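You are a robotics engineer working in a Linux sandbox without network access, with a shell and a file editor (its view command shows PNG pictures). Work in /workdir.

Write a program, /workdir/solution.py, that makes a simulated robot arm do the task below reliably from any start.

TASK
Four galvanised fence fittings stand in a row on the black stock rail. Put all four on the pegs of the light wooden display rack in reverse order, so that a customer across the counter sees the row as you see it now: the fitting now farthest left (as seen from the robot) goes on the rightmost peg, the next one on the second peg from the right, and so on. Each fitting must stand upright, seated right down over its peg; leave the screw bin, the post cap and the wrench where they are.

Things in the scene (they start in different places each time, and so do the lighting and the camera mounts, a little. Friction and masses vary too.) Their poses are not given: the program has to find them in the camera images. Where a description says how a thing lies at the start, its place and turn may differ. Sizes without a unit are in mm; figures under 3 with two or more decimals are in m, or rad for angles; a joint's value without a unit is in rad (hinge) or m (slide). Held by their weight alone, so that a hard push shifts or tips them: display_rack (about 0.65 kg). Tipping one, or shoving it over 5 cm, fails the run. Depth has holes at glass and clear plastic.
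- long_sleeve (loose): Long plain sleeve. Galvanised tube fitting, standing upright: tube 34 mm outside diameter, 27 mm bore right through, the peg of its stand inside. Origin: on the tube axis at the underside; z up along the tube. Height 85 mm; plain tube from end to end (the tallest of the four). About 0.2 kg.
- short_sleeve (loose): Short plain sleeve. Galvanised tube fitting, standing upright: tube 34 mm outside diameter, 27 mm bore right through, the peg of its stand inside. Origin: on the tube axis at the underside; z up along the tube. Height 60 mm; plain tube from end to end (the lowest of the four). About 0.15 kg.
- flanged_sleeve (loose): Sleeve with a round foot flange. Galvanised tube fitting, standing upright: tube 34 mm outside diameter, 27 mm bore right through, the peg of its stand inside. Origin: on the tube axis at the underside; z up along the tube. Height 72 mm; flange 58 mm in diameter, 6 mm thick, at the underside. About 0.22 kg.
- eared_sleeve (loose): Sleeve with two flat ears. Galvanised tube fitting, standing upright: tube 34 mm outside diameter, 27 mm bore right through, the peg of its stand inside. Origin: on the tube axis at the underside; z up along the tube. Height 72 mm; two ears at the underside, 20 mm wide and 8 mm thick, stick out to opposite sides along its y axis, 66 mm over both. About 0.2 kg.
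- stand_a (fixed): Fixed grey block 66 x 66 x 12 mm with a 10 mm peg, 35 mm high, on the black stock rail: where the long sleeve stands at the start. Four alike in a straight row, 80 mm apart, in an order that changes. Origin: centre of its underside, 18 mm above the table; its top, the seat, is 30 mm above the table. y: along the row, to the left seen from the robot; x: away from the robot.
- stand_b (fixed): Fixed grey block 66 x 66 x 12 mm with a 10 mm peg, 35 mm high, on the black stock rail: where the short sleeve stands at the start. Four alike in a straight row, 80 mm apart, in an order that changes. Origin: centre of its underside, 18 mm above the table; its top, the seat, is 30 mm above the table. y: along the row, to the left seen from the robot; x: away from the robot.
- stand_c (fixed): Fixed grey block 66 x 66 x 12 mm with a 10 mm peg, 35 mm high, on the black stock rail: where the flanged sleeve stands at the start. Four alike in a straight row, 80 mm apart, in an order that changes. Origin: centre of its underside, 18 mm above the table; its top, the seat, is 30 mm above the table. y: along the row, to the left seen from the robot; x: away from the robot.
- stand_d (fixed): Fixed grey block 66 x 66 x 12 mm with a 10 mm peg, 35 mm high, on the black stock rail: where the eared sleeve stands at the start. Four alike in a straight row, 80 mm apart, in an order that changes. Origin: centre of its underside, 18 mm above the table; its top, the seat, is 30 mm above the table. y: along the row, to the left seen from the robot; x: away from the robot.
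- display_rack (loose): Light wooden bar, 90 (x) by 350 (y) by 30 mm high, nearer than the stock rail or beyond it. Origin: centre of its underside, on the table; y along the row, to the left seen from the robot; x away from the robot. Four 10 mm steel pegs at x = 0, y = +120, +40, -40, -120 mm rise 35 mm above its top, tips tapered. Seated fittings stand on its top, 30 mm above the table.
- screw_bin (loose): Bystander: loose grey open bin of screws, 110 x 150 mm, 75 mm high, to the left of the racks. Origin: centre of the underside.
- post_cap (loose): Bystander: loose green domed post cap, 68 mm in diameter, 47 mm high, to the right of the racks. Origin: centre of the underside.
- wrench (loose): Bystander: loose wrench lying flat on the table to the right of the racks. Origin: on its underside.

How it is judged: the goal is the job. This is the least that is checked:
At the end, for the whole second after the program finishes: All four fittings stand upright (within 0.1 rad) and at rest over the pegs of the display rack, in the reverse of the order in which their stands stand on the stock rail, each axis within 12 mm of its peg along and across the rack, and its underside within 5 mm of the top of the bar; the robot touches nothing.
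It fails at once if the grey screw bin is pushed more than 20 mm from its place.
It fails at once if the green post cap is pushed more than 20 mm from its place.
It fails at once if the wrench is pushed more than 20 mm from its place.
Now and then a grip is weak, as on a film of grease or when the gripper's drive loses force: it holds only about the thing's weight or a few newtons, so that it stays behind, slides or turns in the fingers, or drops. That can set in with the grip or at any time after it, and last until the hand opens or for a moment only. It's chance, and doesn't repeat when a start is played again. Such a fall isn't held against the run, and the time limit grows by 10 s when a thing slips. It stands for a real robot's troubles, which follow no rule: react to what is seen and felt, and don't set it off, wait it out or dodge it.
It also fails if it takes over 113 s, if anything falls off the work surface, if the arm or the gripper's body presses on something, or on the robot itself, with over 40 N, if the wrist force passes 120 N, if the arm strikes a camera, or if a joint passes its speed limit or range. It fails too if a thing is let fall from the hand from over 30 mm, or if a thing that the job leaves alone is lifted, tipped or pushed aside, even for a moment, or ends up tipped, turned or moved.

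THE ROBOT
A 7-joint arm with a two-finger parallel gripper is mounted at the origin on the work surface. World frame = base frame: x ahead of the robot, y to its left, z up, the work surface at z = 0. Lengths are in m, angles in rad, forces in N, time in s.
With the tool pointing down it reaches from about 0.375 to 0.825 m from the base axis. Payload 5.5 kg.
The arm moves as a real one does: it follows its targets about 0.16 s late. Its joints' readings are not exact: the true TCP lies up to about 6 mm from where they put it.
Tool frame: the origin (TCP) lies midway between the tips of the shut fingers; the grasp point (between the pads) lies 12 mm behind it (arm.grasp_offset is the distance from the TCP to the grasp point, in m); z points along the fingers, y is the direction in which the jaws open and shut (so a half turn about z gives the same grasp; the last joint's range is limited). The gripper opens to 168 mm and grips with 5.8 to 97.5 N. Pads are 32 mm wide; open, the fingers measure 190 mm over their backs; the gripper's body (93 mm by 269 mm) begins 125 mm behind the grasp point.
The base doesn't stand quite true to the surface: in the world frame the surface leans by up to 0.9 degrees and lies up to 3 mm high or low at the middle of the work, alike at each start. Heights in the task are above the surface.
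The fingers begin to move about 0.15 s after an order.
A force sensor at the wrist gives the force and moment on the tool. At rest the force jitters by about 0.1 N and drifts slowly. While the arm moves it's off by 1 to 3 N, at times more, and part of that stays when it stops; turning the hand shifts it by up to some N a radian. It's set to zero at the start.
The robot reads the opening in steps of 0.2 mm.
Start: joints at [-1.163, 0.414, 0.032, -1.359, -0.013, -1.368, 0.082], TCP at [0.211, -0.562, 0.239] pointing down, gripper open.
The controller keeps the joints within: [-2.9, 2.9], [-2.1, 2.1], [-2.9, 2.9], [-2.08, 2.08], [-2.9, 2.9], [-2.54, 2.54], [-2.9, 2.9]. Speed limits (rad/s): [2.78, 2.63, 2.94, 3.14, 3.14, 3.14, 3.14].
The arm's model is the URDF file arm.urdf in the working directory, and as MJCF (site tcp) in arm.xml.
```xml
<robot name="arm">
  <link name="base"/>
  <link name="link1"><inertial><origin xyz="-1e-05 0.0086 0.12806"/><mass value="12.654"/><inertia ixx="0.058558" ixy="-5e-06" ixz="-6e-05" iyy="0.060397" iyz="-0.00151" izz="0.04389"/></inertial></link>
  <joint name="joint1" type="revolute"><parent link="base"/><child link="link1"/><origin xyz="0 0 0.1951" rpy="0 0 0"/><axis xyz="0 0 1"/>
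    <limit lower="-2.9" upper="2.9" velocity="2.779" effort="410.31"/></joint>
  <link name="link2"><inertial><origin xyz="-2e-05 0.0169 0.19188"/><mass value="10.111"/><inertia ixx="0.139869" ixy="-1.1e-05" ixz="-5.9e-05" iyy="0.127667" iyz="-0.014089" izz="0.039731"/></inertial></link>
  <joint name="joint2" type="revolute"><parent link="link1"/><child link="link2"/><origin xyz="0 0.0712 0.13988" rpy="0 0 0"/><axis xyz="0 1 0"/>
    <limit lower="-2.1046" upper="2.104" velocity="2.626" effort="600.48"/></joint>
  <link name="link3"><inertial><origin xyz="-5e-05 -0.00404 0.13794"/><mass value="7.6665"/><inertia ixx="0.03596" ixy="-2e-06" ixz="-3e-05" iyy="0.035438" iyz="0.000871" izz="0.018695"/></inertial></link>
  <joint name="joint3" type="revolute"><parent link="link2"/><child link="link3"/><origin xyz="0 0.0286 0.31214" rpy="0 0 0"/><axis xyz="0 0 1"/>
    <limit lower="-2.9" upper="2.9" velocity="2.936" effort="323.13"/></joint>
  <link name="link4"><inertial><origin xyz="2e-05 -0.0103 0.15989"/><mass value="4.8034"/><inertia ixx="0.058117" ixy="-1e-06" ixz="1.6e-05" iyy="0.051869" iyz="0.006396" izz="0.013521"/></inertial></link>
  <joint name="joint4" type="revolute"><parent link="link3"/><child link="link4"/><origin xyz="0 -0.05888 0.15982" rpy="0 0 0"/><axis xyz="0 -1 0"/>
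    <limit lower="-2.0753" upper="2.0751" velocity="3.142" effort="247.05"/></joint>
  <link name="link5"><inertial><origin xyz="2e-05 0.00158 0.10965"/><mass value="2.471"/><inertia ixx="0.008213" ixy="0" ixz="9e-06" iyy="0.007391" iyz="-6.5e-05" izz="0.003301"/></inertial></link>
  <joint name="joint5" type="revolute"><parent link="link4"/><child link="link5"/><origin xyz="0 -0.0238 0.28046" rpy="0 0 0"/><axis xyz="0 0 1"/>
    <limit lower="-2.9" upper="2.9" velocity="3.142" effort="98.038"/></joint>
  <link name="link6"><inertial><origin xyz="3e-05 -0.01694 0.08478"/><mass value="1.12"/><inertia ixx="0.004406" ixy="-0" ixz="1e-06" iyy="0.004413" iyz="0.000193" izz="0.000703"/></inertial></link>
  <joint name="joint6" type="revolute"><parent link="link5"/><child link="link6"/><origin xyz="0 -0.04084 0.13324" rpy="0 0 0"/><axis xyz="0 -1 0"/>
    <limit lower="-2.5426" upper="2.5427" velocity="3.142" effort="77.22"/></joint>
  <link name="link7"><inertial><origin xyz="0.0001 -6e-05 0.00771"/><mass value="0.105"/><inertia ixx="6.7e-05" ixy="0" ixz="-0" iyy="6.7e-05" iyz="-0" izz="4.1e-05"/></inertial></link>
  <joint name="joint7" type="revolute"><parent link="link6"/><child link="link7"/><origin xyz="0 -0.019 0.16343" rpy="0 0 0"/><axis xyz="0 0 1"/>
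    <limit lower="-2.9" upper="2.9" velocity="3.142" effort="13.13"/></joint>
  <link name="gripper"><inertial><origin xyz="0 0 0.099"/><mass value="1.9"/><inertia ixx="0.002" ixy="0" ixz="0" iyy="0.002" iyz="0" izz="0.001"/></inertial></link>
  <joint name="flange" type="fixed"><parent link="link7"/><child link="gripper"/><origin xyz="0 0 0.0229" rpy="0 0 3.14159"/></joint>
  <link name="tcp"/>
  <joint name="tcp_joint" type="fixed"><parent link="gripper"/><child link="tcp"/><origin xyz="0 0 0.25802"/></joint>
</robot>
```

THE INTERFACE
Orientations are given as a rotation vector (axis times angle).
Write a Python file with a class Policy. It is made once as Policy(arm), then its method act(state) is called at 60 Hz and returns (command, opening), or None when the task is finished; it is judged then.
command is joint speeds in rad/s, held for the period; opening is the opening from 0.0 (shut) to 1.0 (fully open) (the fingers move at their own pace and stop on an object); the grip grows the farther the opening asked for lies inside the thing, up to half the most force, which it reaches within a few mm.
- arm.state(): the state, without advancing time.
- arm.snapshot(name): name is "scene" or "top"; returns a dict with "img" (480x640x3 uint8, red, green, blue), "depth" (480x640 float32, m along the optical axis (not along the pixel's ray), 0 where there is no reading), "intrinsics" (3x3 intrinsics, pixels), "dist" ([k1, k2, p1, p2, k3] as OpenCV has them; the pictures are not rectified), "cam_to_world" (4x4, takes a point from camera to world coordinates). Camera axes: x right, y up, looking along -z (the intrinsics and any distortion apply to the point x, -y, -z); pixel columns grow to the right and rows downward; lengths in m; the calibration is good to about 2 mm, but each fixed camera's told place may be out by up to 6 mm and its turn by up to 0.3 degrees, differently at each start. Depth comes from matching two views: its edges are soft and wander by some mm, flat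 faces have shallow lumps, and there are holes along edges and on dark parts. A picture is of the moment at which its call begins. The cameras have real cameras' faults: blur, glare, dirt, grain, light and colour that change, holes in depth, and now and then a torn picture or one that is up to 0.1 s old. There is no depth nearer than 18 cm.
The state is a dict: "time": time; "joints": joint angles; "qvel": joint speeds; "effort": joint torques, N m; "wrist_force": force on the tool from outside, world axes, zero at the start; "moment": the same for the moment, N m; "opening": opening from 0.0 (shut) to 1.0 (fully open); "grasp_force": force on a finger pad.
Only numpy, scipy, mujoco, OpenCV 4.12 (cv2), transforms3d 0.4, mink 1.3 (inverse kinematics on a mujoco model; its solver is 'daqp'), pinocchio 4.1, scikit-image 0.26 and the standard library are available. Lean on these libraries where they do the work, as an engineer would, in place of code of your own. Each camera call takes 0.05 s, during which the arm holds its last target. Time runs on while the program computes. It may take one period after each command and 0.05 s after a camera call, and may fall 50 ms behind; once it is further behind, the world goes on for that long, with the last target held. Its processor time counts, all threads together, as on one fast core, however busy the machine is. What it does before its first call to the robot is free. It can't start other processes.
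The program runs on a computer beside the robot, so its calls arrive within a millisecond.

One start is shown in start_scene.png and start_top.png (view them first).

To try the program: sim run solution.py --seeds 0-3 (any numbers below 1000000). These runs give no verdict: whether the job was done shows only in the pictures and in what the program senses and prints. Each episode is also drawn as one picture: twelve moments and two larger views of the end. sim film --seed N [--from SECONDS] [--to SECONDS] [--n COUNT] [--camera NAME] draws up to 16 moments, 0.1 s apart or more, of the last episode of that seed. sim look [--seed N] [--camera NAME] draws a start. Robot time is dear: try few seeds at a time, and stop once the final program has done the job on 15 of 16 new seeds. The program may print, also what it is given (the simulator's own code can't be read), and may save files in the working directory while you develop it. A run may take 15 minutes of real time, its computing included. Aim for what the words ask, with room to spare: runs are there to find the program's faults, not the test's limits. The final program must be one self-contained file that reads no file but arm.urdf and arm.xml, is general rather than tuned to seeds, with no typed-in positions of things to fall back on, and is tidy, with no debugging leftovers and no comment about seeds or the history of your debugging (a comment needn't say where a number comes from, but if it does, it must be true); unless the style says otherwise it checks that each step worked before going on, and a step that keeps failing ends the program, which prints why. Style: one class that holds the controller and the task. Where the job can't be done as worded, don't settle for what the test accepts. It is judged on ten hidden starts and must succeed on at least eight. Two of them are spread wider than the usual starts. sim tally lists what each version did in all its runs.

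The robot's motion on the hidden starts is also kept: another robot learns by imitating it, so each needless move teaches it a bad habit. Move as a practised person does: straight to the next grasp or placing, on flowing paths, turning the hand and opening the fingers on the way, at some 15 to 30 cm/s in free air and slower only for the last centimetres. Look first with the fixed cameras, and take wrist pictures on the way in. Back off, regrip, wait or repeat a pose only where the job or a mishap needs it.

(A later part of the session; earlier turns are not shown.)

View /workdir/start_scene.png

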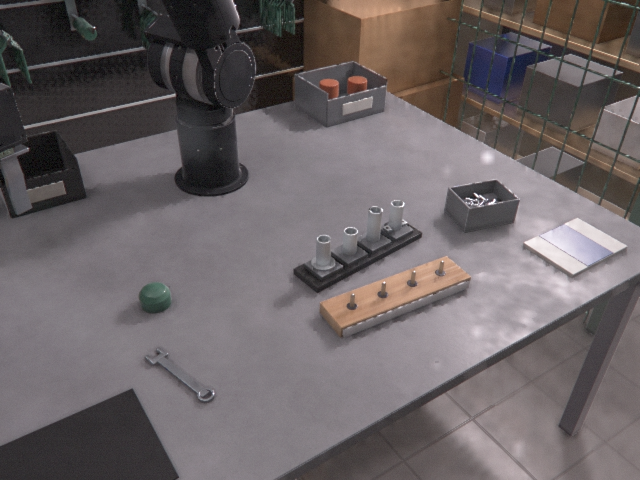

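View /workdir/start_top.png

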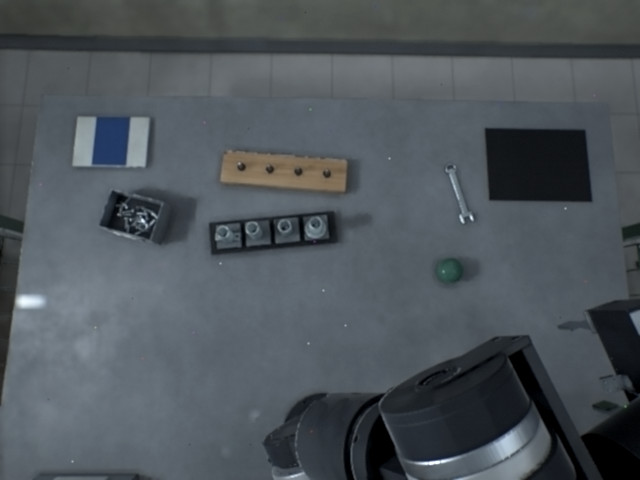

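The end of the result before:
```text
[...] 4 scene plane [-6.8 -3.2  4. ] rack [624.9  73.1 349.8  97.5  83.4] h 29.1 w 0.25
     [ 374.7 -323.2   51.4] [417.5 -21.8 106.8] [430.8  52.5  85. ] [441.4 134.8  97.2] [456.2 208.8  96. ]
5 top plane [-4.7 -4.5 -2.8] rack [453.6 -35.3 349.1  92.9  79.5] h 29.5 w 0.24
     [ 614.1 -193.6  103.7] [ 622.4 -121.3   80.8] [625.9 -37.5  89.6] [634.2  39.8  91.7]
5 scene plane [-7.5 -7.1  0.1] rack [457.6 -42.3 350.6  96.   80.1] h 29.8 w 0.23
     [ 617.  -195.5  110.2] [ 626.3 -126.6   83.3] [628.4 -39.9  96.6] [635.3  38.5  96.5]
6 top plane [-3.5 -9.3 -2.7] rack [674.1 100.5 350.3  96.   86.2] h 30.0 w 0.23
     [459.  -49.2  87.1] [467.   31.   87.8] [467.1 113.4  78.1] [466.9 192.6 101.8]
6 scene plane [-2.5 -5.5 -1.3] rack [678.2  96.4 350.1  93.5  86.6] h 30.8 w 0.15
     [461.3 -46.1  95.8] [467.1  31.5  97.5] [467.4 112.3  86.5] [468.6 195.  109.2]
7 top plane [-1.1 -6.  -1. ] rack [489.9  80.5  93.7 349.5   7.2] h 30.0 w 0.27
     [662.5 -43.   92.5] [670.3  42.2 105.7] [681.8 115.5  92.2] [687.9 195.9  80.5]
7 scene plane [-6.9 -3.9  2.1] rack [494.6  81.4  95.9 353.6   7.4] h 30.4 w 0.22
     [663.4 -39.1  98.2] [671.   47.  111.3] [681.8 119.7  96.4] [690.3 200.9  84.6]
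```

```bash
cd /workdir; cat > probe.py <<'E'
import pickle,numpy as np,cv2,time,warnings,mujoco,mink
from scipy import ndimage as ni, optimize as op
from scipy.spatial.transform import Rotation as R
warnings.simplefilter('ignore')
def view(ss):
    s=ss[0]
    u,v=np.meshgrid(np.arange(640.),np.arange(480.))
    p=cv2.undistortPoints(np.stack([u,v],-1).reshape(-1,1,2),s['intrinsics'],np.array(s['dist'])).reshape(480,640,2)
    depth=s['depth'].copy();depth[depth==0]=np.nan
    T=s['cam_to_world']
    ray=np.stack([p[...,0],-p[...,1],-np.ones((480,640))],-1)@T[:3,:3].T
    P=ray*depth[...,None]+T[:3,3]
    m=(abs(P[...,0]-.58)<.28)&(abs(P[...,1]-.05)<.45)&(abs(P[...,2])<.03)
    Q=P[m];A=np.c_[Q[:,0]-.6,Q[:,1],np.ones(len(Q))];k=np.ones(len(Q),bool)
    for t in (.012,.006,.004,.004):
        c=np.linalg.lstsq(A[k],Q[k,2])[0];k=abs(A@c-Q[:,2])<t
    h=P[...,2]-(c[0]*(P[...,0]-.6)+c[1]*P[...,1]+c[2])
    return P,h
class Policy:
    # probe of the arm's dynamics on seed 0 only
    def __init__(s,arm):
        s.arm=arm;s.m=mujoco.MjModel.from_xml_path('arm.xml');s.c=mink.Configuration(s.m);s.c2=mink.Configuration(s.m)
        s.t=mink.FrameTask('tcp','site',1,.5);s.p=mink.PostureTask(s.m,np.array([0,0,.02,0,0,0,0]));s.p.set_target(np.zeros(7));s.p.gain=.02
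        s.g=s.run();s.log=[];s.pics={};s.o=1;s.tag=''
    def act(s,st):
        s.s=st;r=next(s.g,None)
        s.c2.update(st['joints'])
        s.log.append(dict(st,tag=s.tag,o=s.o,qt=s.c.q.copy(),pt=s.pos.copy(),p=s.c2.get_transform_frame_to_world('tcp','site').translation()))
        if r is None: pickle.dump((s.log,s.pics),open('data/probe.pkl','wb'))
        return r
    def step(s):
        s.t.set_target(mink.SE3.from_rotation_and_translation(mink.SO3.from_matrix(s.rot.as_matrix()),s.pos))
        v=mink.solve_ik(s.c,[s.t,s.p],1/60,'daqp',damping=1e-6);s.c.integrate_inplace(v,1/60)
        return v,s.o
    def mv(s,p,T,rot=None):
        p0=s.pos;r0=s.rot;w=(rot*r0.inv()).as_rotvec() if rot is not None else np.zeros(3);n=int(T*60)
        for i in range(1,n+1):
            u=i/n;u=u*u*(3-2*u);s.pos=p0+(np.array(p)-p0)*u;s.rot=R.from_rotvec(w*u)*r0;yield s.step()
    def wait(s,T):
        for i in range(int(T*60)):yield s.step()
    def pic(s,k):
        s.pics[k]=dict(scene=[s.arm.snapshot('scene') for i in range(2)],top=[s.arm.snapshot('top')],state=s.s)
    def run(s):
        s.c.update(s.s['joints']);T=s.c.get_transform_frame_to_world('tcp','site');s.pos=T.translation();s.rot=R.from_matrix(T.rotation().as_matrix());print(s.rot.as_matrix())
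        def down(yaw):
            y=np.array([np.cos(yaw),np.sin(yaw),0]);y*=np.sign(y@s.rot.as_matrix()[:,1]);z=np.array([0,0,-1.]);return R.from_matrix(np.c_[np.cross(y,z),y,z])
        a=np.array([.472,-.0375]);b=np.array([.6945+.12*.084,.142-.12])
        s.o=.42;s.tag='go'
        yield from s.mv([*a,.15],2.5,down(-.2));yield from s.wait(.4);s.pic('above')
        s.tag='down';yield from s.mv([*a,.068],1);yield from s.wait(.4);s.pic('open')
        s.tag='close';s.o=.1;yield from s.wait(1);s.pic('closed')
        s.tag='lift';yield from s.mv([*a,.16],.8);yield from s.wait(.3);s.pic('lifted')
        s.tag='carry';yield from s.mv([*b,.16],1.3,down(.084));yield from s.mv([*b,.115],.6);yield from s.wait(.4);s.pic('over')
        f0=s.s['wrist_force'];s.tag='ins'
        while s.pos[2]>.058 and np.linalg.norm(s.s['wrist_force']-f0)<4:
            s.pos=s.pos-[0,0,.02/60];yield s.step()
        s.tag='stop';yield from s.wait(.6);s.pic('seated')
        s.tag='open';s.o=.42;yield from s.wait(.8);s.pic('released')
        s.tag='up';yield from s.mv([*b,.16],.8);yield from s.wait(.3);s.pic('up')
E
sim run probe.py --seeds 0; ls pics; cat > pl.py <<'E'
import pickle,numpy as np,cv2
np.set_printoptions(precision=2,suppress=True,linewidth=200)
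L,P=pickle.load(open('data/probe.pkl','rb'))
for i,l in enumerate(L):
    if i%(2 if l['tag'] in('close','stop','open') else 8)==0 or (l['tag']=='ins' and L[i+8]['tag']!='ins'):print(l['tag'],'%.2f'%l['time'],l['p']*1000,(l['pt']-l['p'])*1000,l['wrist_force'],l['moment'],'%.1f %.1f'%(l['opening']*168,l['grasp_force']))
ims=[cv2.resize(p['scene'][0]['img'][110:340,200:450,::-1],None,fx=2,fy=2,interpolation=cv2.INTER_CUBIC) for p in P.values()]
cv2.imwrite('/tmp/a.png',np.vstack([np.hstack(ims[:4]),np.hstack(ims[4:])]))
cv2.imwrite('/tmp/b.png',np.vstack([np.hstack([P[k][n][0]['img'][...,::-1] for n in ('top','scene')]) for k in ('closed','over')]))
E
python pl.py
```

View /tmp/a.png

View /tmp/b.png

```text
seed 0: ran (16.22 s)
  peaks (forces smoothed over 0.04 s; joint_speed as a share of its limit): {'wrist_N': 39.5, 'joint_speed': 0.35}
  printed:
    [[ 3.51215028e-01 -9.36294777e-01 -3.06861976e-04]
     [-9.36294378e-01 -3.51215161e-01  8.65531682e-04]
     [-9.18167372e-04 -1.66745910e-05 -9.99999578e-01]]
seed 0 drawn, picture: /workdir/pics/film_9_0.png
1 run
film_9_0.png
go 0.00 [ 210.65 -561.54  238.  ] [ 0.03  0.07 -0.01] [0. 0. 0.] [-0.   -0.   -0.01] 168.0 0.0
go 0.13 [ 210.66 -561.54  238.04] [ 2.71  5.44 -0.95] [-0.37 -0.24 -0.23] [-0.01  0.03  0.  ] 168.0 0.0
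go 0.27 [ 212.37 -559.02  238.39] [ 7.6  16.15 -3.52] [-0.55 -1.6   0.2 ] [-0.16  0.07  0.01] 151.1 0.0
go 0.40 [ 217.68 -546.74  235.72] [12.33 24.02 -4.23] [-1.16 -0.82  0.32] [-0.1   0.07  0.  ] 122.6 0.0
go 0.53 [ 227.41 -527.59  232.81] [15.62 30.99 -5.71] [-0.44 -0.13 -1.18] [-0.06  0.04 -0.01] 93.4 0.0
go 0.67 [ 239.99 -503.15  229.05] [18.57 37.67 -7.17] [-0.27 -0.28  0.37] [-0.07  0.04 -0.01] 72.7 0.0
go 0.80 [ 254.88 -473.41  224.19] [21.22 43.1  -8.22] [-0.46 -0.4  -0.54] [-0.06  0.01  0.01] 70.7 0.0
go 0.93 [ 271.98 -439.38  218.64] [23.21 47.34 -9.1 ] [ 0.03 -0.87 -1.14] [-0.04 -0.    0.01] 70.6 0.0
go 1.07 [ 290.77 -402.    212.53] [24.58 50.39 -9.78] [ 0.24  0.72 -0.11] [-0.03 -0.01 -0.01] 70.6 0.0
go 1.20 [ 310.75 -362.23  205.99] [ 25.35  52.23 -10.22] [ 1.49  0.4  -0.55] [-0.02 -0.03 -0.  ] 70.6 0.0
go 1.33 [ 331.45 -321.01  199.18] [ 25.53  52.86 -10.45] [-0.22 -0.15 -0.45] [-0.02 -0.02 -0.01] 70.6 0.0
go 1.47 [ 352.37 -279.25  192.27] [ 25.12  52.24 -10.44] [ 1.23 -0.43 -0.39] [-0.01 -0.05 -0.01] 70.6 0.0
go 1.60 [ 373.02 -237.9   185.4 ] [ 24.15  50.36 -10.2 ] [1.4  0.5  0.11] [ 0.01 -0.06 -0.  ] 70.6 0.0
go 1.73 [ 393.14 -197.99  179.51] [ 22.41  47.3  -10.5 ] [ 2.31  0.36 -0.2 ] [ 0.02 -0.08 -0.01] 70.6 0.0
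go 1.87 [ 412.39 -160.47  174.78] [ 19.75  43.05 -11.36] [ 2.22 -0.49  0.1 ] [ 0.05 -0.06 -0.01] 70.6 0.0
go 2.00 [ 427.38 -125.62  167.86] [19.09 36.93 -9.26] [ 1.79 -0.35 -0.21] [ 0.05 -0.04 -0.  ] 70.6 0.0
go 2.13 [440.42 -95.38 161.71] [17.65 29.95 -7.02] [ 1.6  -0.13  0.03] [ 0.05 -0.09 -0.  ] 70.6 0.0
go 2.27 [452.83 -70.68 157.61] [13.62 22.05 -5.74] [2.06 0.15 0.28] [ 0.06 -0.11 -0.  ] 70.6 0.0
go 2.40 [461.86 -52.12 154.38] [ 9.29 12.91 -4.1 ] [ 2.31 -0.19 -0.81] [ 0.07 -0.12  0.01] 70.6 0.0
go 2.53 [467.76 -40.87 152.36] [ 4.24  3.37 -2.36] [ 1.24 -0.09 -0.01] [ 0.09 -0.09 -0.  ] 70.6 0.0
go 2.67 [470.84 -37.78 151.28] [ 1.16  0.28 -1.28] [ 2.23 -0.54 -0.34] [ 0.03 -0.1  -0.  ] 70.6 0.0
go 2.80 [471.54 -38.11 150.82] [ 0.46  0.61 -0.82] [ 2.12 -1.07 -0.39] [ 0.   -0.06  0.01] 70.6 0.0
down 3.08 [472.17 -38.09 150.55] [-0.17  0.59 -1.15] [ 2.18 -0.97 -0.26] [-0.01 -0.08 -0.  ] 70.6 0.0
down 3.22 [473.   -37.95 150.17] [-1.    0.45 -7.43] [ 1.61 -1.28  0.32] [-0.02 -0.04  0.02] 70.6 0.0
down 3.35 [476.15 -37.63 146.58] [ -4.15   0.13 -16.04] [ 2.47 -1.46  1.2 ] [-0.03 -0.14 -0.02] 70.6 0.0
down 3.48 [474.31 -37.53 134.61] [ -2.31   0.03 -19.48] [ 1.89 -0.41  0.09] [-0.02 -0.05 -0.02] 70.6 0.0
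down 3.62 [472.87 -37.55 119.06] [ -0.87   0.05 -20.22] [ 1.68 -1.22 -0.69] [-0.05 -0.06  0.01] 70.6 0.0
down 3.75 [472.43 -37.56 102.8 ] [ -0.43   0.06 -18.79] [ 1.98 -0.91 -0.48] [-0.03 -0.06  0.  ] 70.6 0.0
down 3.88 [472.13 -37.57  87.67] [ -0.13   0.07 -14.69] [ 2.45 -1.06 -0.58] [-0.01 -0.1  -0.  ] 70.6 0.0
down 4.02 [471.93 -37.58  75.85] [ 0.07  0.08 -7.78] [ 1.76 -0.4  -0.46] [-0.02 -0.08  0.01] 70.6 0.0
down 4.15 [471.85 -37.59  69.61] [ 0.15  0.09 -1.61] [ 1.95 -1.02 -0.83] [-0.01 -0.08  0.01] 70.6 0.0
down 4.28 [472.58 -37.59  68.72] [-0.58  0.09 -0.72] [ 2.18 -0.97 -0.32] [-0.02 -0.09  0.  ] 70.6 0.0
down 4.42 [472.79 -37.46  68.66] [-0.79 -0.04 -0.66] [ 2.04 -0.87 -0.25] [-0.03 -0.09 -0.  ] 70.6 0.0
close 4.45 [472.76 -37.46  68.63] [-0.76 -0.04 -0.63] [ 2.05 -0.89 -0.35] [-0.01 -0.07 -0.01] 70.6 0.0
close 4.63 [472.62 -37.48  68.56] [-0.62 -0.02 -0.56] [ 2.04 -0.9  -0.2 ] [-0.01 -0.07  0.  ] 70.6 0.0
close 4.67 [472.6  -37.47  68.55] [-0.6  -0.03 -0.55] [ 1.98 -1.14 -0.38] [-0.02 -0.08 -0.  ] 70.6 0.0
close 4.70 [472.59 -37.48  68.54] [-0.59 -0.02 -0.54] [ 1.94 -0.9  -0.19] [-0.01 -0.07 -0.01] 70.6 0.0
close 4.73 [472.59 -37.48  68.54] [-0.59 -0.02 -0.54] [ 2.04 -1.08 -0.26] [-0.02 -0.08 -0.  ] 70.6 0.0
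close 4.77 [472.58 -37.48  68.54] [-0.58 -0.02 -0.54] [ 1.93 -1.09 -0.41] [-0.03 -0.07 -0.01] 69.7 0.0
close 4.80 [472.57 -37.48  68.53] [-0.57 -0.02 -0.53] [ 2.05 -0.97 -0.37] [-0.01 -0.08 -0.01] 65.8 0.0
close 4.83 [472.57 -37.48  68.53] [-0.57 -0.02 -0.53] [ 1.95 -1.06 -0.3 ] [-0.02 -0.09 -0.  ] 60.1 0.0
close 4.87 [472.56 -37.48  68.53] [-0.56 -0.02 -0.53] [ 1.94 -1.05 -0.24] [-0.01 -0.08 -0.02] 53.7 0.0
close 4.90 [472.56 -37.49  68.53] [-0.56 -0.01 -0.53] [ 2.04 -0.95 -0.34] [-0.02 -0.08 -0.01] 46.7 0.0
close 4.93 [472.56 -37.5   68.53] [-0.56 -0.   -0.53] [ 2.02 -0.93 -0.32] [-0.02 -0.09 -0.01] 39.7 0.0
close 4.97 [472.59 -37.49  68.52] [-0.59 -0.01 -0.52] [-5.03  0.73  6.26] [0.24 0.78 0.  ] 33.2 52.3
close 5.00 [472.68 -37.5   68.53] [-0.68  0.   -0.53] [ 2.19 -0.53  3.71] [ 0.09 -0.33  0.01] 33.2 48.7
close 5.03 [472.68 -37.51  68.53] [-0.68  0.01 -0.53] [ 2.4  -0.63  3.35] [ 0.09 -0.26 -0.01] 33.2 48.7
close 5.07 [472.69 -37.5   68.53] [-0.69  0.   -0.53] [ 2.36 -0.66  3.42] [ 0.08 -0.27  0.02] 33.2 48.7
close 5.10 [472.69 -37.51  68.53] [-0.69  0.01 -0.53] [ 2.41 -0.64  3.41] [ 0.11 -0.26  0.  ] 33.2 48.7
close 5.13 [472.69 -37.51  68.53] [-0.69  0.01 -0.53] [ 2.33 -0.67  3.48] [ 0.08 -0.25 -0.  ] 33.2 48.7
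close 5.17 [472.69 -37.51  68.53] [-0.69  0.01 -0.53] [ 2.32 -0.79  3.46] [ 0.08 -0.25  0.01] 33.2 48.7
close 5.20 [472.69 -37.5   68.53] [-0.69  0.   -0.53] [ 2.32 -0.59  3.33] [ 0.1  -0.26 -0.  ] 33.2 48.7
close 5.23 [472.69 -37.51  68.53] [-0.69  0.01 -0.53] [ 2.42 -0.65  3.57] [ 0.08 -0.25 -0.  ] 33.2 48.7
close 5.27 [472.68 -37.5   68.53] [-0.68  0.   -0.53] [ 2.48 -0.65  3.51] [ 0.08 -0.25  0.02] 33.2 48.7
close 5.30 [472.68 -37.51  68.53] [-0.68  0.01 -0.53] [ 2.46 -0.53  3.39] [ 0.09 -0.25  0.03] 33.2 48.7
close 5.33 [472.69 -37.5   68.53] [-0.69  0.   -0.53] [ 2.38 -0.66  3.56] [ 0.1  -0.26  0.01] 33.2 48.7
close 5.37 [472.69 -37.51  68.53] [-0.69  0.01 -0.53] [ 2.57 -0.61  3.5 ] [ 0.11 -0.26  0.01] 33.2 48.7
close 5.40 [472.69 -37.51  68.53] [-0.69  0.01 -0.53] [ 2.36 -0.53  3.36] [ 0.09 -0.25  0.01] 33.2 48.7
close 5.43 [472.69 -37.5   68.53] [-0.69  0.   -0.53] [ 2.41 -0.52  3.36] [ 0.09 -0.26  0.  ] 33.2 48.7
close 5.47 [472.69 -37.51  68.53] [-0.69  0.01 -0.53] [ 2.41 -0.55  3.5 ] [ 0.08 -0.25  0.01] 33.2 48.7
close 5.50 [472.68 -37.51  68.53] [-0.68  0.01 -0.53] [ 2.33 -0.62  3.32] [ 0.09 -0.25  0.02] 33.2 48.7
close 5.53 [472.69 -37.51  68.53] [-0.69  0.01 -0.53] [ 2.41 -0.65  3.33] [ 0.09 -0.25  0.02] 33.2 48.7
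close 5.57 [472.69 -37.5   68.53] [-0.69  0.   -0.53] [ 2.38 -0.68  3.47] [ 0.08 -0.27  0.  ] 33.2 48.7
lift 5.78 [472.69 -37.51  68.53] [-0.69  0.01  0.5 ] [ 2.4  -0.65  3.45] [ 0.1  -0.25  0.  ] 33.2 48.7
lift 5.92 [472.66 -37.51  68.54] [-0.66  0.01 11.74] [ 4.22 -0.74  2.06] [ 0.06 -0.58  0.01] 33.2 48.7
lift 6.05 [467.63 -37.56  73.75] [ 4.37  0.06 26.08] [ 0.8  -0.98 -4.67] [-0.02  0.07  0.  ] 33.2 48.7
lift 6.18 [470.41 -37.53  93.09] [ 1.59  0.03 29.49] [ 2.14 -1.13 -2.34] [-0.03 -0.15 -0.01] 33.2 48.7
lift 6.32 [471.8  -37.52 115.99] [ 0.2   0.02 27.42] [ 1.28 -1.56 -1.96] [-0.02 -0.09 -0.  ] 33.2 48.7
lift 6.45 [472.41 -37.52 137.39] [-0.41  0.02 19.83] [ 1.92 -0.71 -2.16] [-0.02 -0.07  0.  ] 33.2 48.7
lift 6.58 [472.95 -37.51 153.17] [-0.95  0.01  6.83] [ 1.59 -1.25 -1.36] [-0.   -0.08  0.01] 33.2 48.7
lift 6.72 [472.83 -37.51 159.11] [-0.83  0.01  0.89] [ 2.25 -1.04 -1.85] [-0.02 -0.1  -0.01] 33.2 48.7
carry 6.85 [471.79 -37.37 159.49] [ 0.32 -0.1   0.51] [ 1.98 -0.89 -2.69] [-0.   -0.07 -0.01] 33.2 48.7
carry 7.13 [472.42 -37.54 160.29] [ 8.16  2.23 -0.29] [ 0.93 -1.02 -3.18] [-0.04  0.04 -0.  ] 33.2 48.7
carry 7.27 [479.78 -36.03 162.97] [20.55  5.77 -2.97] [ 0.02 -0.88 -2.25] [-0.06  0.12  0.01] 33.2 48.7
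carry 7.40 [497.5  -31.66 163.25] [30.86  8.58 -3.25] [ 0.68 -0.92 -1.68] [-0.06  0.05  0.01] 33.2 48.7
carry 7.53 [522.94 -25.09 162.56] [38.73 10.53 -2.56] [ 1.07 -0.5  -2.87] [-0.04  0.03 -0.01] 33.2 48.7
carry 7.67 [554.71 -16.95 162.47] [42.52 11.49 -2.47] [ 0.4  -0.63 -3.36] [-0.02 -0.02  0.02] 33.2 48.7
carry 7.80 [589.57  -8.   162.34] [42.47 11.44 -2.34] [ 1.7  -0.03 -2.43] [-0.02 -0.04 -0.  ] 33.2 48.7
carry 7.93 [624.45   0.97 162.02] [38.63 10.42 -2.02] [ 1.47  1.14 -1.72] [ 0.01 -0.1   0.01] 33.2 48.7
carry 8.07 [656.35   9.2  161.51] [31.    8.39 -1.51] [ 1.4   0.58 -2.55] [ 0.02 -0.13 -0.01] 33.2 48.7
carry 8.20 [682.23  15.92 160.75] [19.6   5.38 -0.75] [ 1.5   0.31 -2.28] [ 0.05 -0.19  0.  ] 33.2 48.7
carry 8.33 [699.08  20.33 159.75] [ 5.5   1.67 -0.64] [ 2.64 -0.9  -2.14] [ 0.05 -0.22  0.01] 33.2 48.7
carry 8.47 [704.45  21.77 158.33] [ 0.13  0.23 -8.37] [ 2.61 -0.1  -2.14] [ 0.04 -0.28 -0.  ] 33.2 48.7
carry 8.60 [704.96  21.82 155.34] [ -0.38   0.18 -19.72] [ 1.27 -0.64 -1.25] [ 0.01 -0.07 -0.01] 33.2 48.7
carry 8.73 [705.21  21.85 142.34] [ -0.63   0.15 -20.31] [ 1.73 -0.16 -1.74] [ 0.01 -0.05  0.  ] 33.2 48.7
carry 8.87 [704.02  21.74 126.44] [  0.56   0.26 -11.33] [ 0.58 -0.29 -3.94] [ 0.01 -0.05  0.02] 33.2 48.7
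carry 9.00 [703.69  21.71 116.98] [ 0.89  0.29 -1.98] [ 0.76 -0.65 -3.44] [-0.02 -0.04 -0.01] 33.2 48.7
carry 9.13 [704.66  21.8  115.64] [-0.08  0.2  -0.64] [ 1.06 -0.38 -2.57] [ 0.   -0.05 -0.  ] 33.2 48.7
carry 9.27 [705.15  21.84 115.64] [-0.57  0.16 -0.64] [ 1.17 -0.32 -2.26] [ 0.02 -0.05 -0.01] 33.2 48.7
ins 9.55 [704.94  21.82 115.27] [-0.36  0.18 -2.61] [ 1.   -0.33 -2.44] [ 0.   -0.05  0.  ] 33.2 48.7
ins 9.68 [705.25  21.85 114.43] [-0.67  0.15 -4.43] [ 1.09 -0.55 -2.37] [-0.   -0.06 -0.02] 33.2 48.7
ins 9.82 [705.28  21.85 112.31] [-0.7   0.15 -4.98] [ 1.2  -0.35 -2.47] [-0.01 -0.05 -0.01] 33.2 48.7
ins 9.95 [705.04  21.83 109.  ] [-0.46  0.17 -4.33] [ 0.9  -0.26 -2.52] [-0.   -0.06 -0.  ] 33.2 48.7
ins 10.08 [704.91  21.82 105.91] [-0.33  0.18 -3.91] [ 1.12  0.03 -2.62] [ 0.01 -0.06  0.01] 33.2 48.7
ins 10.22 [704.93  21.82 103.22] [-0.35  0.18 -3.89] [ 0.77 -0.29 -2.55] [-0.01 -0.08  0.01] 33.2 48.7
ins 10.35 [704.97  21.82 100.6 ] [-0.39  0.18 -3.94] [ 1.01 -0.63 -2.6 ] [ 0.02 -0.03 -0.01] 33.2 48.7
ins 10.48 [704.97  21.82  97.93] [-0.39  0.18 -3.93] [ 1.26 -0.21 -2.48] [ 0.01 -0.05  0.  ] 33.2 48.7
ins 10.62 [704.96  21.82  95.24] [-0.38  0.18 -3.91] [ 1.14 -0.5  -2.39] [ 0.01 -0.04  0.  ] 33.2 48.7
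ins 10.75 [704.97  21.82  92.57] [-0.39  0.18 -3.9 ] [ 0.83 -0.49 -2.23] [ 0.01 -0.04 -0.02] 33.2 48.7
ins 10.88 [704.97  21.82  89.9 ] [-0.39  0.18 -3.9 ] [ 0.96 -0.3  -2.2 ] [-0.01 -0.05 -0.  ] 33.2 48.7
ins 11.02 [704.97  21.82  87.24] [-0.39  0.18 -3.9 ] [ 1.2  -0.45 -2.58] [ 0.02 -0.04  0.01] 33.2 48.7
ins 11.15 [704.98  21.82  84.57] [-0.4   0.18 -3.9 ] [ 0.74 -0.33 -2.82] [-0.   -0.04 -0.01] 33.2 48.7
ins 11.28 [704.98  21.82  81.9 ] [-0.4   0.18 -3.9 ] [ 0.74 -0.41 -2.63] [ 0.02 -0.04  0.  ] 33.2 48.7
ins 11.42 [704.98  21.82  79.24] [-0.4   0.18 -3.9 ] [ 0.96 -0.69 -2.87] [ 0.   -0.05 -0.01] 33.2 48.7
ins 11.55 [704.98  21.82  76.57] [-0.4   0.18 -3.9 ] [ 1.08 -0.16 -2.5 ] [ 0.   -0.04  0.01] 33.2 48.7
ins 11.68 [704.99  21.94  73.89] [-0.41  0.06 -3.89] [ 1.09 -0.5  -2.11] [ 0.01 -0.04 -0.  ] 33.2 48.7
ins 11.82 [705.01  22.19  71.18] [-0.43 -0.19 -3.85] [ 0.98 -0.51 -2.53] [ 0.   -0.05  0.  ] 33.2 48.7
ins 11.83 [705.01  22.18  70.85] [-0.43 -0.18 -3.85] [ 0.94 -0.46 -2.64] [ 0.   -0.05  0.01] 33.2 48.7
ins 11.85 [705.01  22.18  70.52] [-0.43 -0.18 -3.85] [ 0.93 -0.54 -2.41] [-0.   -0.06  0.01] 33.2 48.7
ins 11.87 [705.01  22.19  70.18] [-0.43 -0.19 -3.85] [ 0.72 -0.44 -2.54] [-0.   -0.04  0.  ] 33.2 48.7
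ins 11.88 [705.01  22.19  69.85] [-0.43 -0.19 -3.85] [ 0.99 -0.58 -2.7 ] [-0.   -0.06 -0.01] 33.2 48.7
ins 11.90 [705.01  22.19  69.51] [-0.43 -0.19 -3.85] [ 1.38 -0.47 -2.58] [ 0.01 -0.04 -0.01] 33.2 48.7
ins 11.92 [705.01  22.19  69.18] [-0.43 -0.19 -3.85] [ 1.51 -0.37 -2.39] [ 0.01 -0.05  0.  ] 33.2 48.7
ins 11.93 [705.01  22.19  68.85] [-0.43 -0.19 -3.85] [ 1.57 -0.48 -2.43] [ 0.01 -0.04 -0.  ] 33.2 48.7
ins 11.95 [705.01  22.19  68.52] [-0.43 -0.19 -3.85] [ 1.56 -0.19 -0.14] [ 0.16 -0.02  0.  ] 33.2 48.7
stop 11.98 [705.07  22.15  68.35] [-0.49 -0.15 -3.68] [-2.88  3.66 38.89] [ 0.91  1.38 -0.02] 33.2 48.7
stop 12.02 [705.1   22.14  68.34] [-0.52 -0.14 -3.67] [-5.26  4.21 39.33] [ 1.08  1.96 -0.04] 33.2 48.7
stop 12.05 [705.13  22.14  68.33] [-0.55 -0.14 -3.66] [-7.1   4.08 40.28] [ 1.01  2.45 -0.02] 33.2 48.8
stop 12.08 [705.3   22.1   68.34] [-0.72 -0.1  -3.67] [-6.65  2.37 39.57] [ 0.57  2.33 -0.03] 33.2 48.8
stop 12.12 [705.55  22.03  68.34] [-0.97 -0.03 -3.68] [-6.02  2.21 38.37] [ 0.53  2.25 -0.01] 33.2 48.8
stop 12.15 [705.77  21.99  68.35] [-1.19  0.01 -3.68] [-5.95  1.64 37.59] [ 0.38  2.27 -0.02] 33.2 48.8
stop 12.18 [705.91  21.96  68.35] [-1.33  0.04 -3.68] [-6.15  1.58 37.21] [ 0.34  2.27 -0.03] 33.2 48.8
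stop 12.22 [705.99  21.95  68.35] [-1.41  0.05 -3.68] [-6.31  1.46 36.98] [ 0.28  2.3  -0.  ] 33.2 48.8
stop 12.25 [706.04  21.94  68.35] [-1.46  0.06 -3.68] [-6.2   1.43 36.85] [ 0.26  2.29 -0.03] 33.2 48.8
stop 12.28 [706.08  21.94  68.35] [-1.5   0.06 -3.68] [-6.27  1.27 36.68] [ 0.24  2.29 -0.  ] 33.2 48.8
stop 12.32 [706.12  21.93  68.36] [-1.54  0.07 -3.69] [-6.25  1.27 36.55] [ 0.24  2.31 -0.02] 33.2 48.8
stop 12.35 [706.13  21.93  68.35] [-1.55  0.07 -3.69] [-6.21  1.24 36.59] [ 0.22  2.29 -0.02] 33.2 48.8
stop 12.38 [706.14  21.93  68.35] [-1.56  0.07 -3.69] [-6.33  1.38 36.66] [ 0.23  2.29 -0.01] 33.2 48.8
stop 12.42 [706.15  21.93  68.35] [-1.57  0.07 -3.69] [-6.4   1.24 36.48] [ 0.21  2.3  -0.01] 33.2 48.8
stop 12.45 [706.15  21.93  68.35] [-1.57  0.07 -3.69] [-6.41  1.18 36.64] [ 0.22  2.31 -0.02] 33.2 48.8
stop 12.48 [706.15  21.93  68.35] [-1.57  0.07 -3.69] [-6.33  1.23 36.68] [ 0.23  2.31 -0.02] 33.2 48.8
stop 12.52 [706.16  21.93  68.36] [-1.58  0.07 -3.69] [-6.29  1.21 36.49] [ 0.22  2.31 -0.01] 33.2 48.8
stop 12.55 [706.15  21.93  68.35] [-1.57  0.07 -3.68] [-6.36  1.19 36.7 ] [ 0.22  2.31 -0.02] 33.2 48.8
open 12.73 [706.15  21.92  68.35] [-1.57  0.08 -3.69] [-6.49  1.26 36.6 ] [ 0.21  2.31 -0.01] 33.2 48.8
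open 12.77 [706.15  21.93  68.35] [-1.57  0.07 -3.68] [-6.34  1.15 36.66] [ 0.24  2.3  -0.01] 33.2 48.8
open 12.80 [706.15  21.93  68.35] [-1.57  0.07 -3.68] [-6.38  1.31 36.69] [ 0.22  2.32 -0.01] 33.2 48.8
open 12.83 [706.15  21.93  68.35] [-1.57  0.07 -3.69] [-6.35  1.22 36.7 ] [ 0.23  2.3  -0.02] 33.2 48.8
open 12.87 [706.15  21.93  68.35] [-1.57  0.07 -3.69] [-6.4   1.19 36.66] [ 0.22  2.31 -0.02] 33.2 48.8
open 12.90 [706.5   22.02  67.93] [-1.92 -0.02 -3.27] [ 1.    0.26 -1.86] [ 0.04 -0.04  0.01] 35.6 0.0
open 12.93 [706.64  22.01  67.31] [-2.06 -0.01 -2.65] [ 1.93 -0.33  0.5 ] [ 0.01 -0.15 -0.01] 40.5 0.0
open 12.97 [706.11  21.96  66.57] [-1.53  0.04 -1.9 ] [ 1.4  -0.5   0.85] [ 0.   -0.06 -0.  ] 46.7 0.0
open 13.00 [705.56  21.92  65.9 ] [-0.98  0.08 -1.24] [ 0.87 -0.49 -0.54] [ 0.01 -0.02 -0.  ] 53.4 0.0
open 13.03 [705.22  21.88  65.43] [-0.64  0.12 -0.76] [ 0.91 -0.41 -0.23] [-0.   -0.02  0.  ] 60.4 0.0
open 13.07 [705.04  21.87  65.13] [-0.46  0.13 -0.46] [ 1.26 -0.14 -0.16] [-0.   -0.03 -0.  ] 65.5 0.0
open 13.10 [704.98  21.86  64.96] [-0.4   0.14 -0.29] [ 1.23 -0.13 -0.26] [-0.   -0.05 -0.  ] 68.1 0.0
open 13.13 [704.95  21.86  64.88] [-0.37  0.14 -0.21] [ 1.04 -0.22  0.  ] [ 0.01 -0.04  0.01] 69.4 0.0
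open 13.17 [704.94  21.86  64.86] [-0.36  0.14 -0.2 ] [ 1.13 -0.13  0.01] [-0.01 -0.04 -0.  ] 69.9 0.0
open 13.20 [704.94  21.86  64.86] [-0.36  0.14 -0.2 ] [ 1.21 -0.21  0.09] [ 0.01 -0.05 -0.02] 70.2 0.0
open 13.23 [704.94  21.86  64.87] [-0.36  0.14 -0.2 ] [ 1.17 -0.2  -0.03] [ 0.   -0.06 -0.01] 70.4 0.0
open 13.27 [704.94  21.86  64.86] [-0.36  0.14 -0.2 ] [ 1.13 -0.22  0.01] [ 0.01 -0.05 -0.01] 70.6 0.0
open 13.30 [704.94  21.86  64.87] [-0.36  0.14 -0.2 ] [ 1.11 -0.36 -0.14] [-0.02 -0.04 -0.  ] 70.6 0.0
open 13.33 [704.94  21.86  64.86] [-0.36  0.14 -0.2 ] [ 1.07 -0.23 -0.07] [-0.01 -0.05 -0.  ] 70.6 0.0
open 13.37 [704.95  21.86  64.87] [-0.37  0.14 -0.2 ] [ 1.08 -0.23  0.03] [-0.01 -0.05  0.01] 70.6 0.0
open 13.40 [704.95  21.86  64.87] [-0.37  0.14 -0.2 ] [ 1.08 -0.26  0.03] [-0.   -0.06  0.01] 70.6 0.0
open 13.43 [704.94  21.86  64.87] [-0.36  0.14 -0.2 ] [ 1.01 -0.2   0.05] [ 0.   -0.06 -0.01] 70.6 0.0
open 13.47 [704.95  21.86  64.87] [-0.37  0.14 -0.2 ] [ 1.15 -0.17 -0.11] [-0.01 -0.06  0.01] 70.6 0.0
open 13.50 [704.94  21.86  64.86] [-0.36  0.14 -0.2 ] [ 1.15 -0.28  0.04] [-0.   -0.06  0.  ] 70.6 0.0
up 13.72 [704.94  21.86  64.87] [-0.36  0.14  1.68] [ 1.06 -0.26  0.04] [ 0.01 -0.05  0.  ] 70.6 0.0
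up 13.85 [704.9   21.86  64.87] [-0.32  0.14 14.69] [ 2.56 -0.1   0.07] [ 0.02 -0.23  0.01] 70.6 0.0
up 13.98 [701.38  21.53  71.37] [ 3.2   0.47 29.16] [-0.01 -0.34 -1.31] [0.01 0.02 0.  ] 70.6 0.0
up 14.12 [703.87  21.75  93.48] [ 0.71  0.25 30.66] [ 1.32 -0.28 -0.15] [ 0.01 -0.08 -0.01] 70.6 0.0
up 14.25 [705.73  21.91 119.05] [-1.15  0.09 26.06] [ 1.42 -0.43  0.03] [ 0.01 -0.06  0.  ] 70.6 0.0
up 14.38 [706.12  21.94 140.85] [-1.54  0.06 17.27] [ 1.27 -1.01  0.7 ] [-0.   -0.05  0.01] 70.6 0.0
up 14.52 [706.21  21.94 155.62] [-1.63  0.06  4.38] [1.15 0.07 1.46] [-0.   -0.05  0.01] 70.6 0.0
up 14.65 [705.46  21.87 159.8 ] [-0.88  0.13  0.2 ] [ 1.09 -0.42 -0.  ] [-0.01 -0.04 -0.02] 70.6 0.0
```

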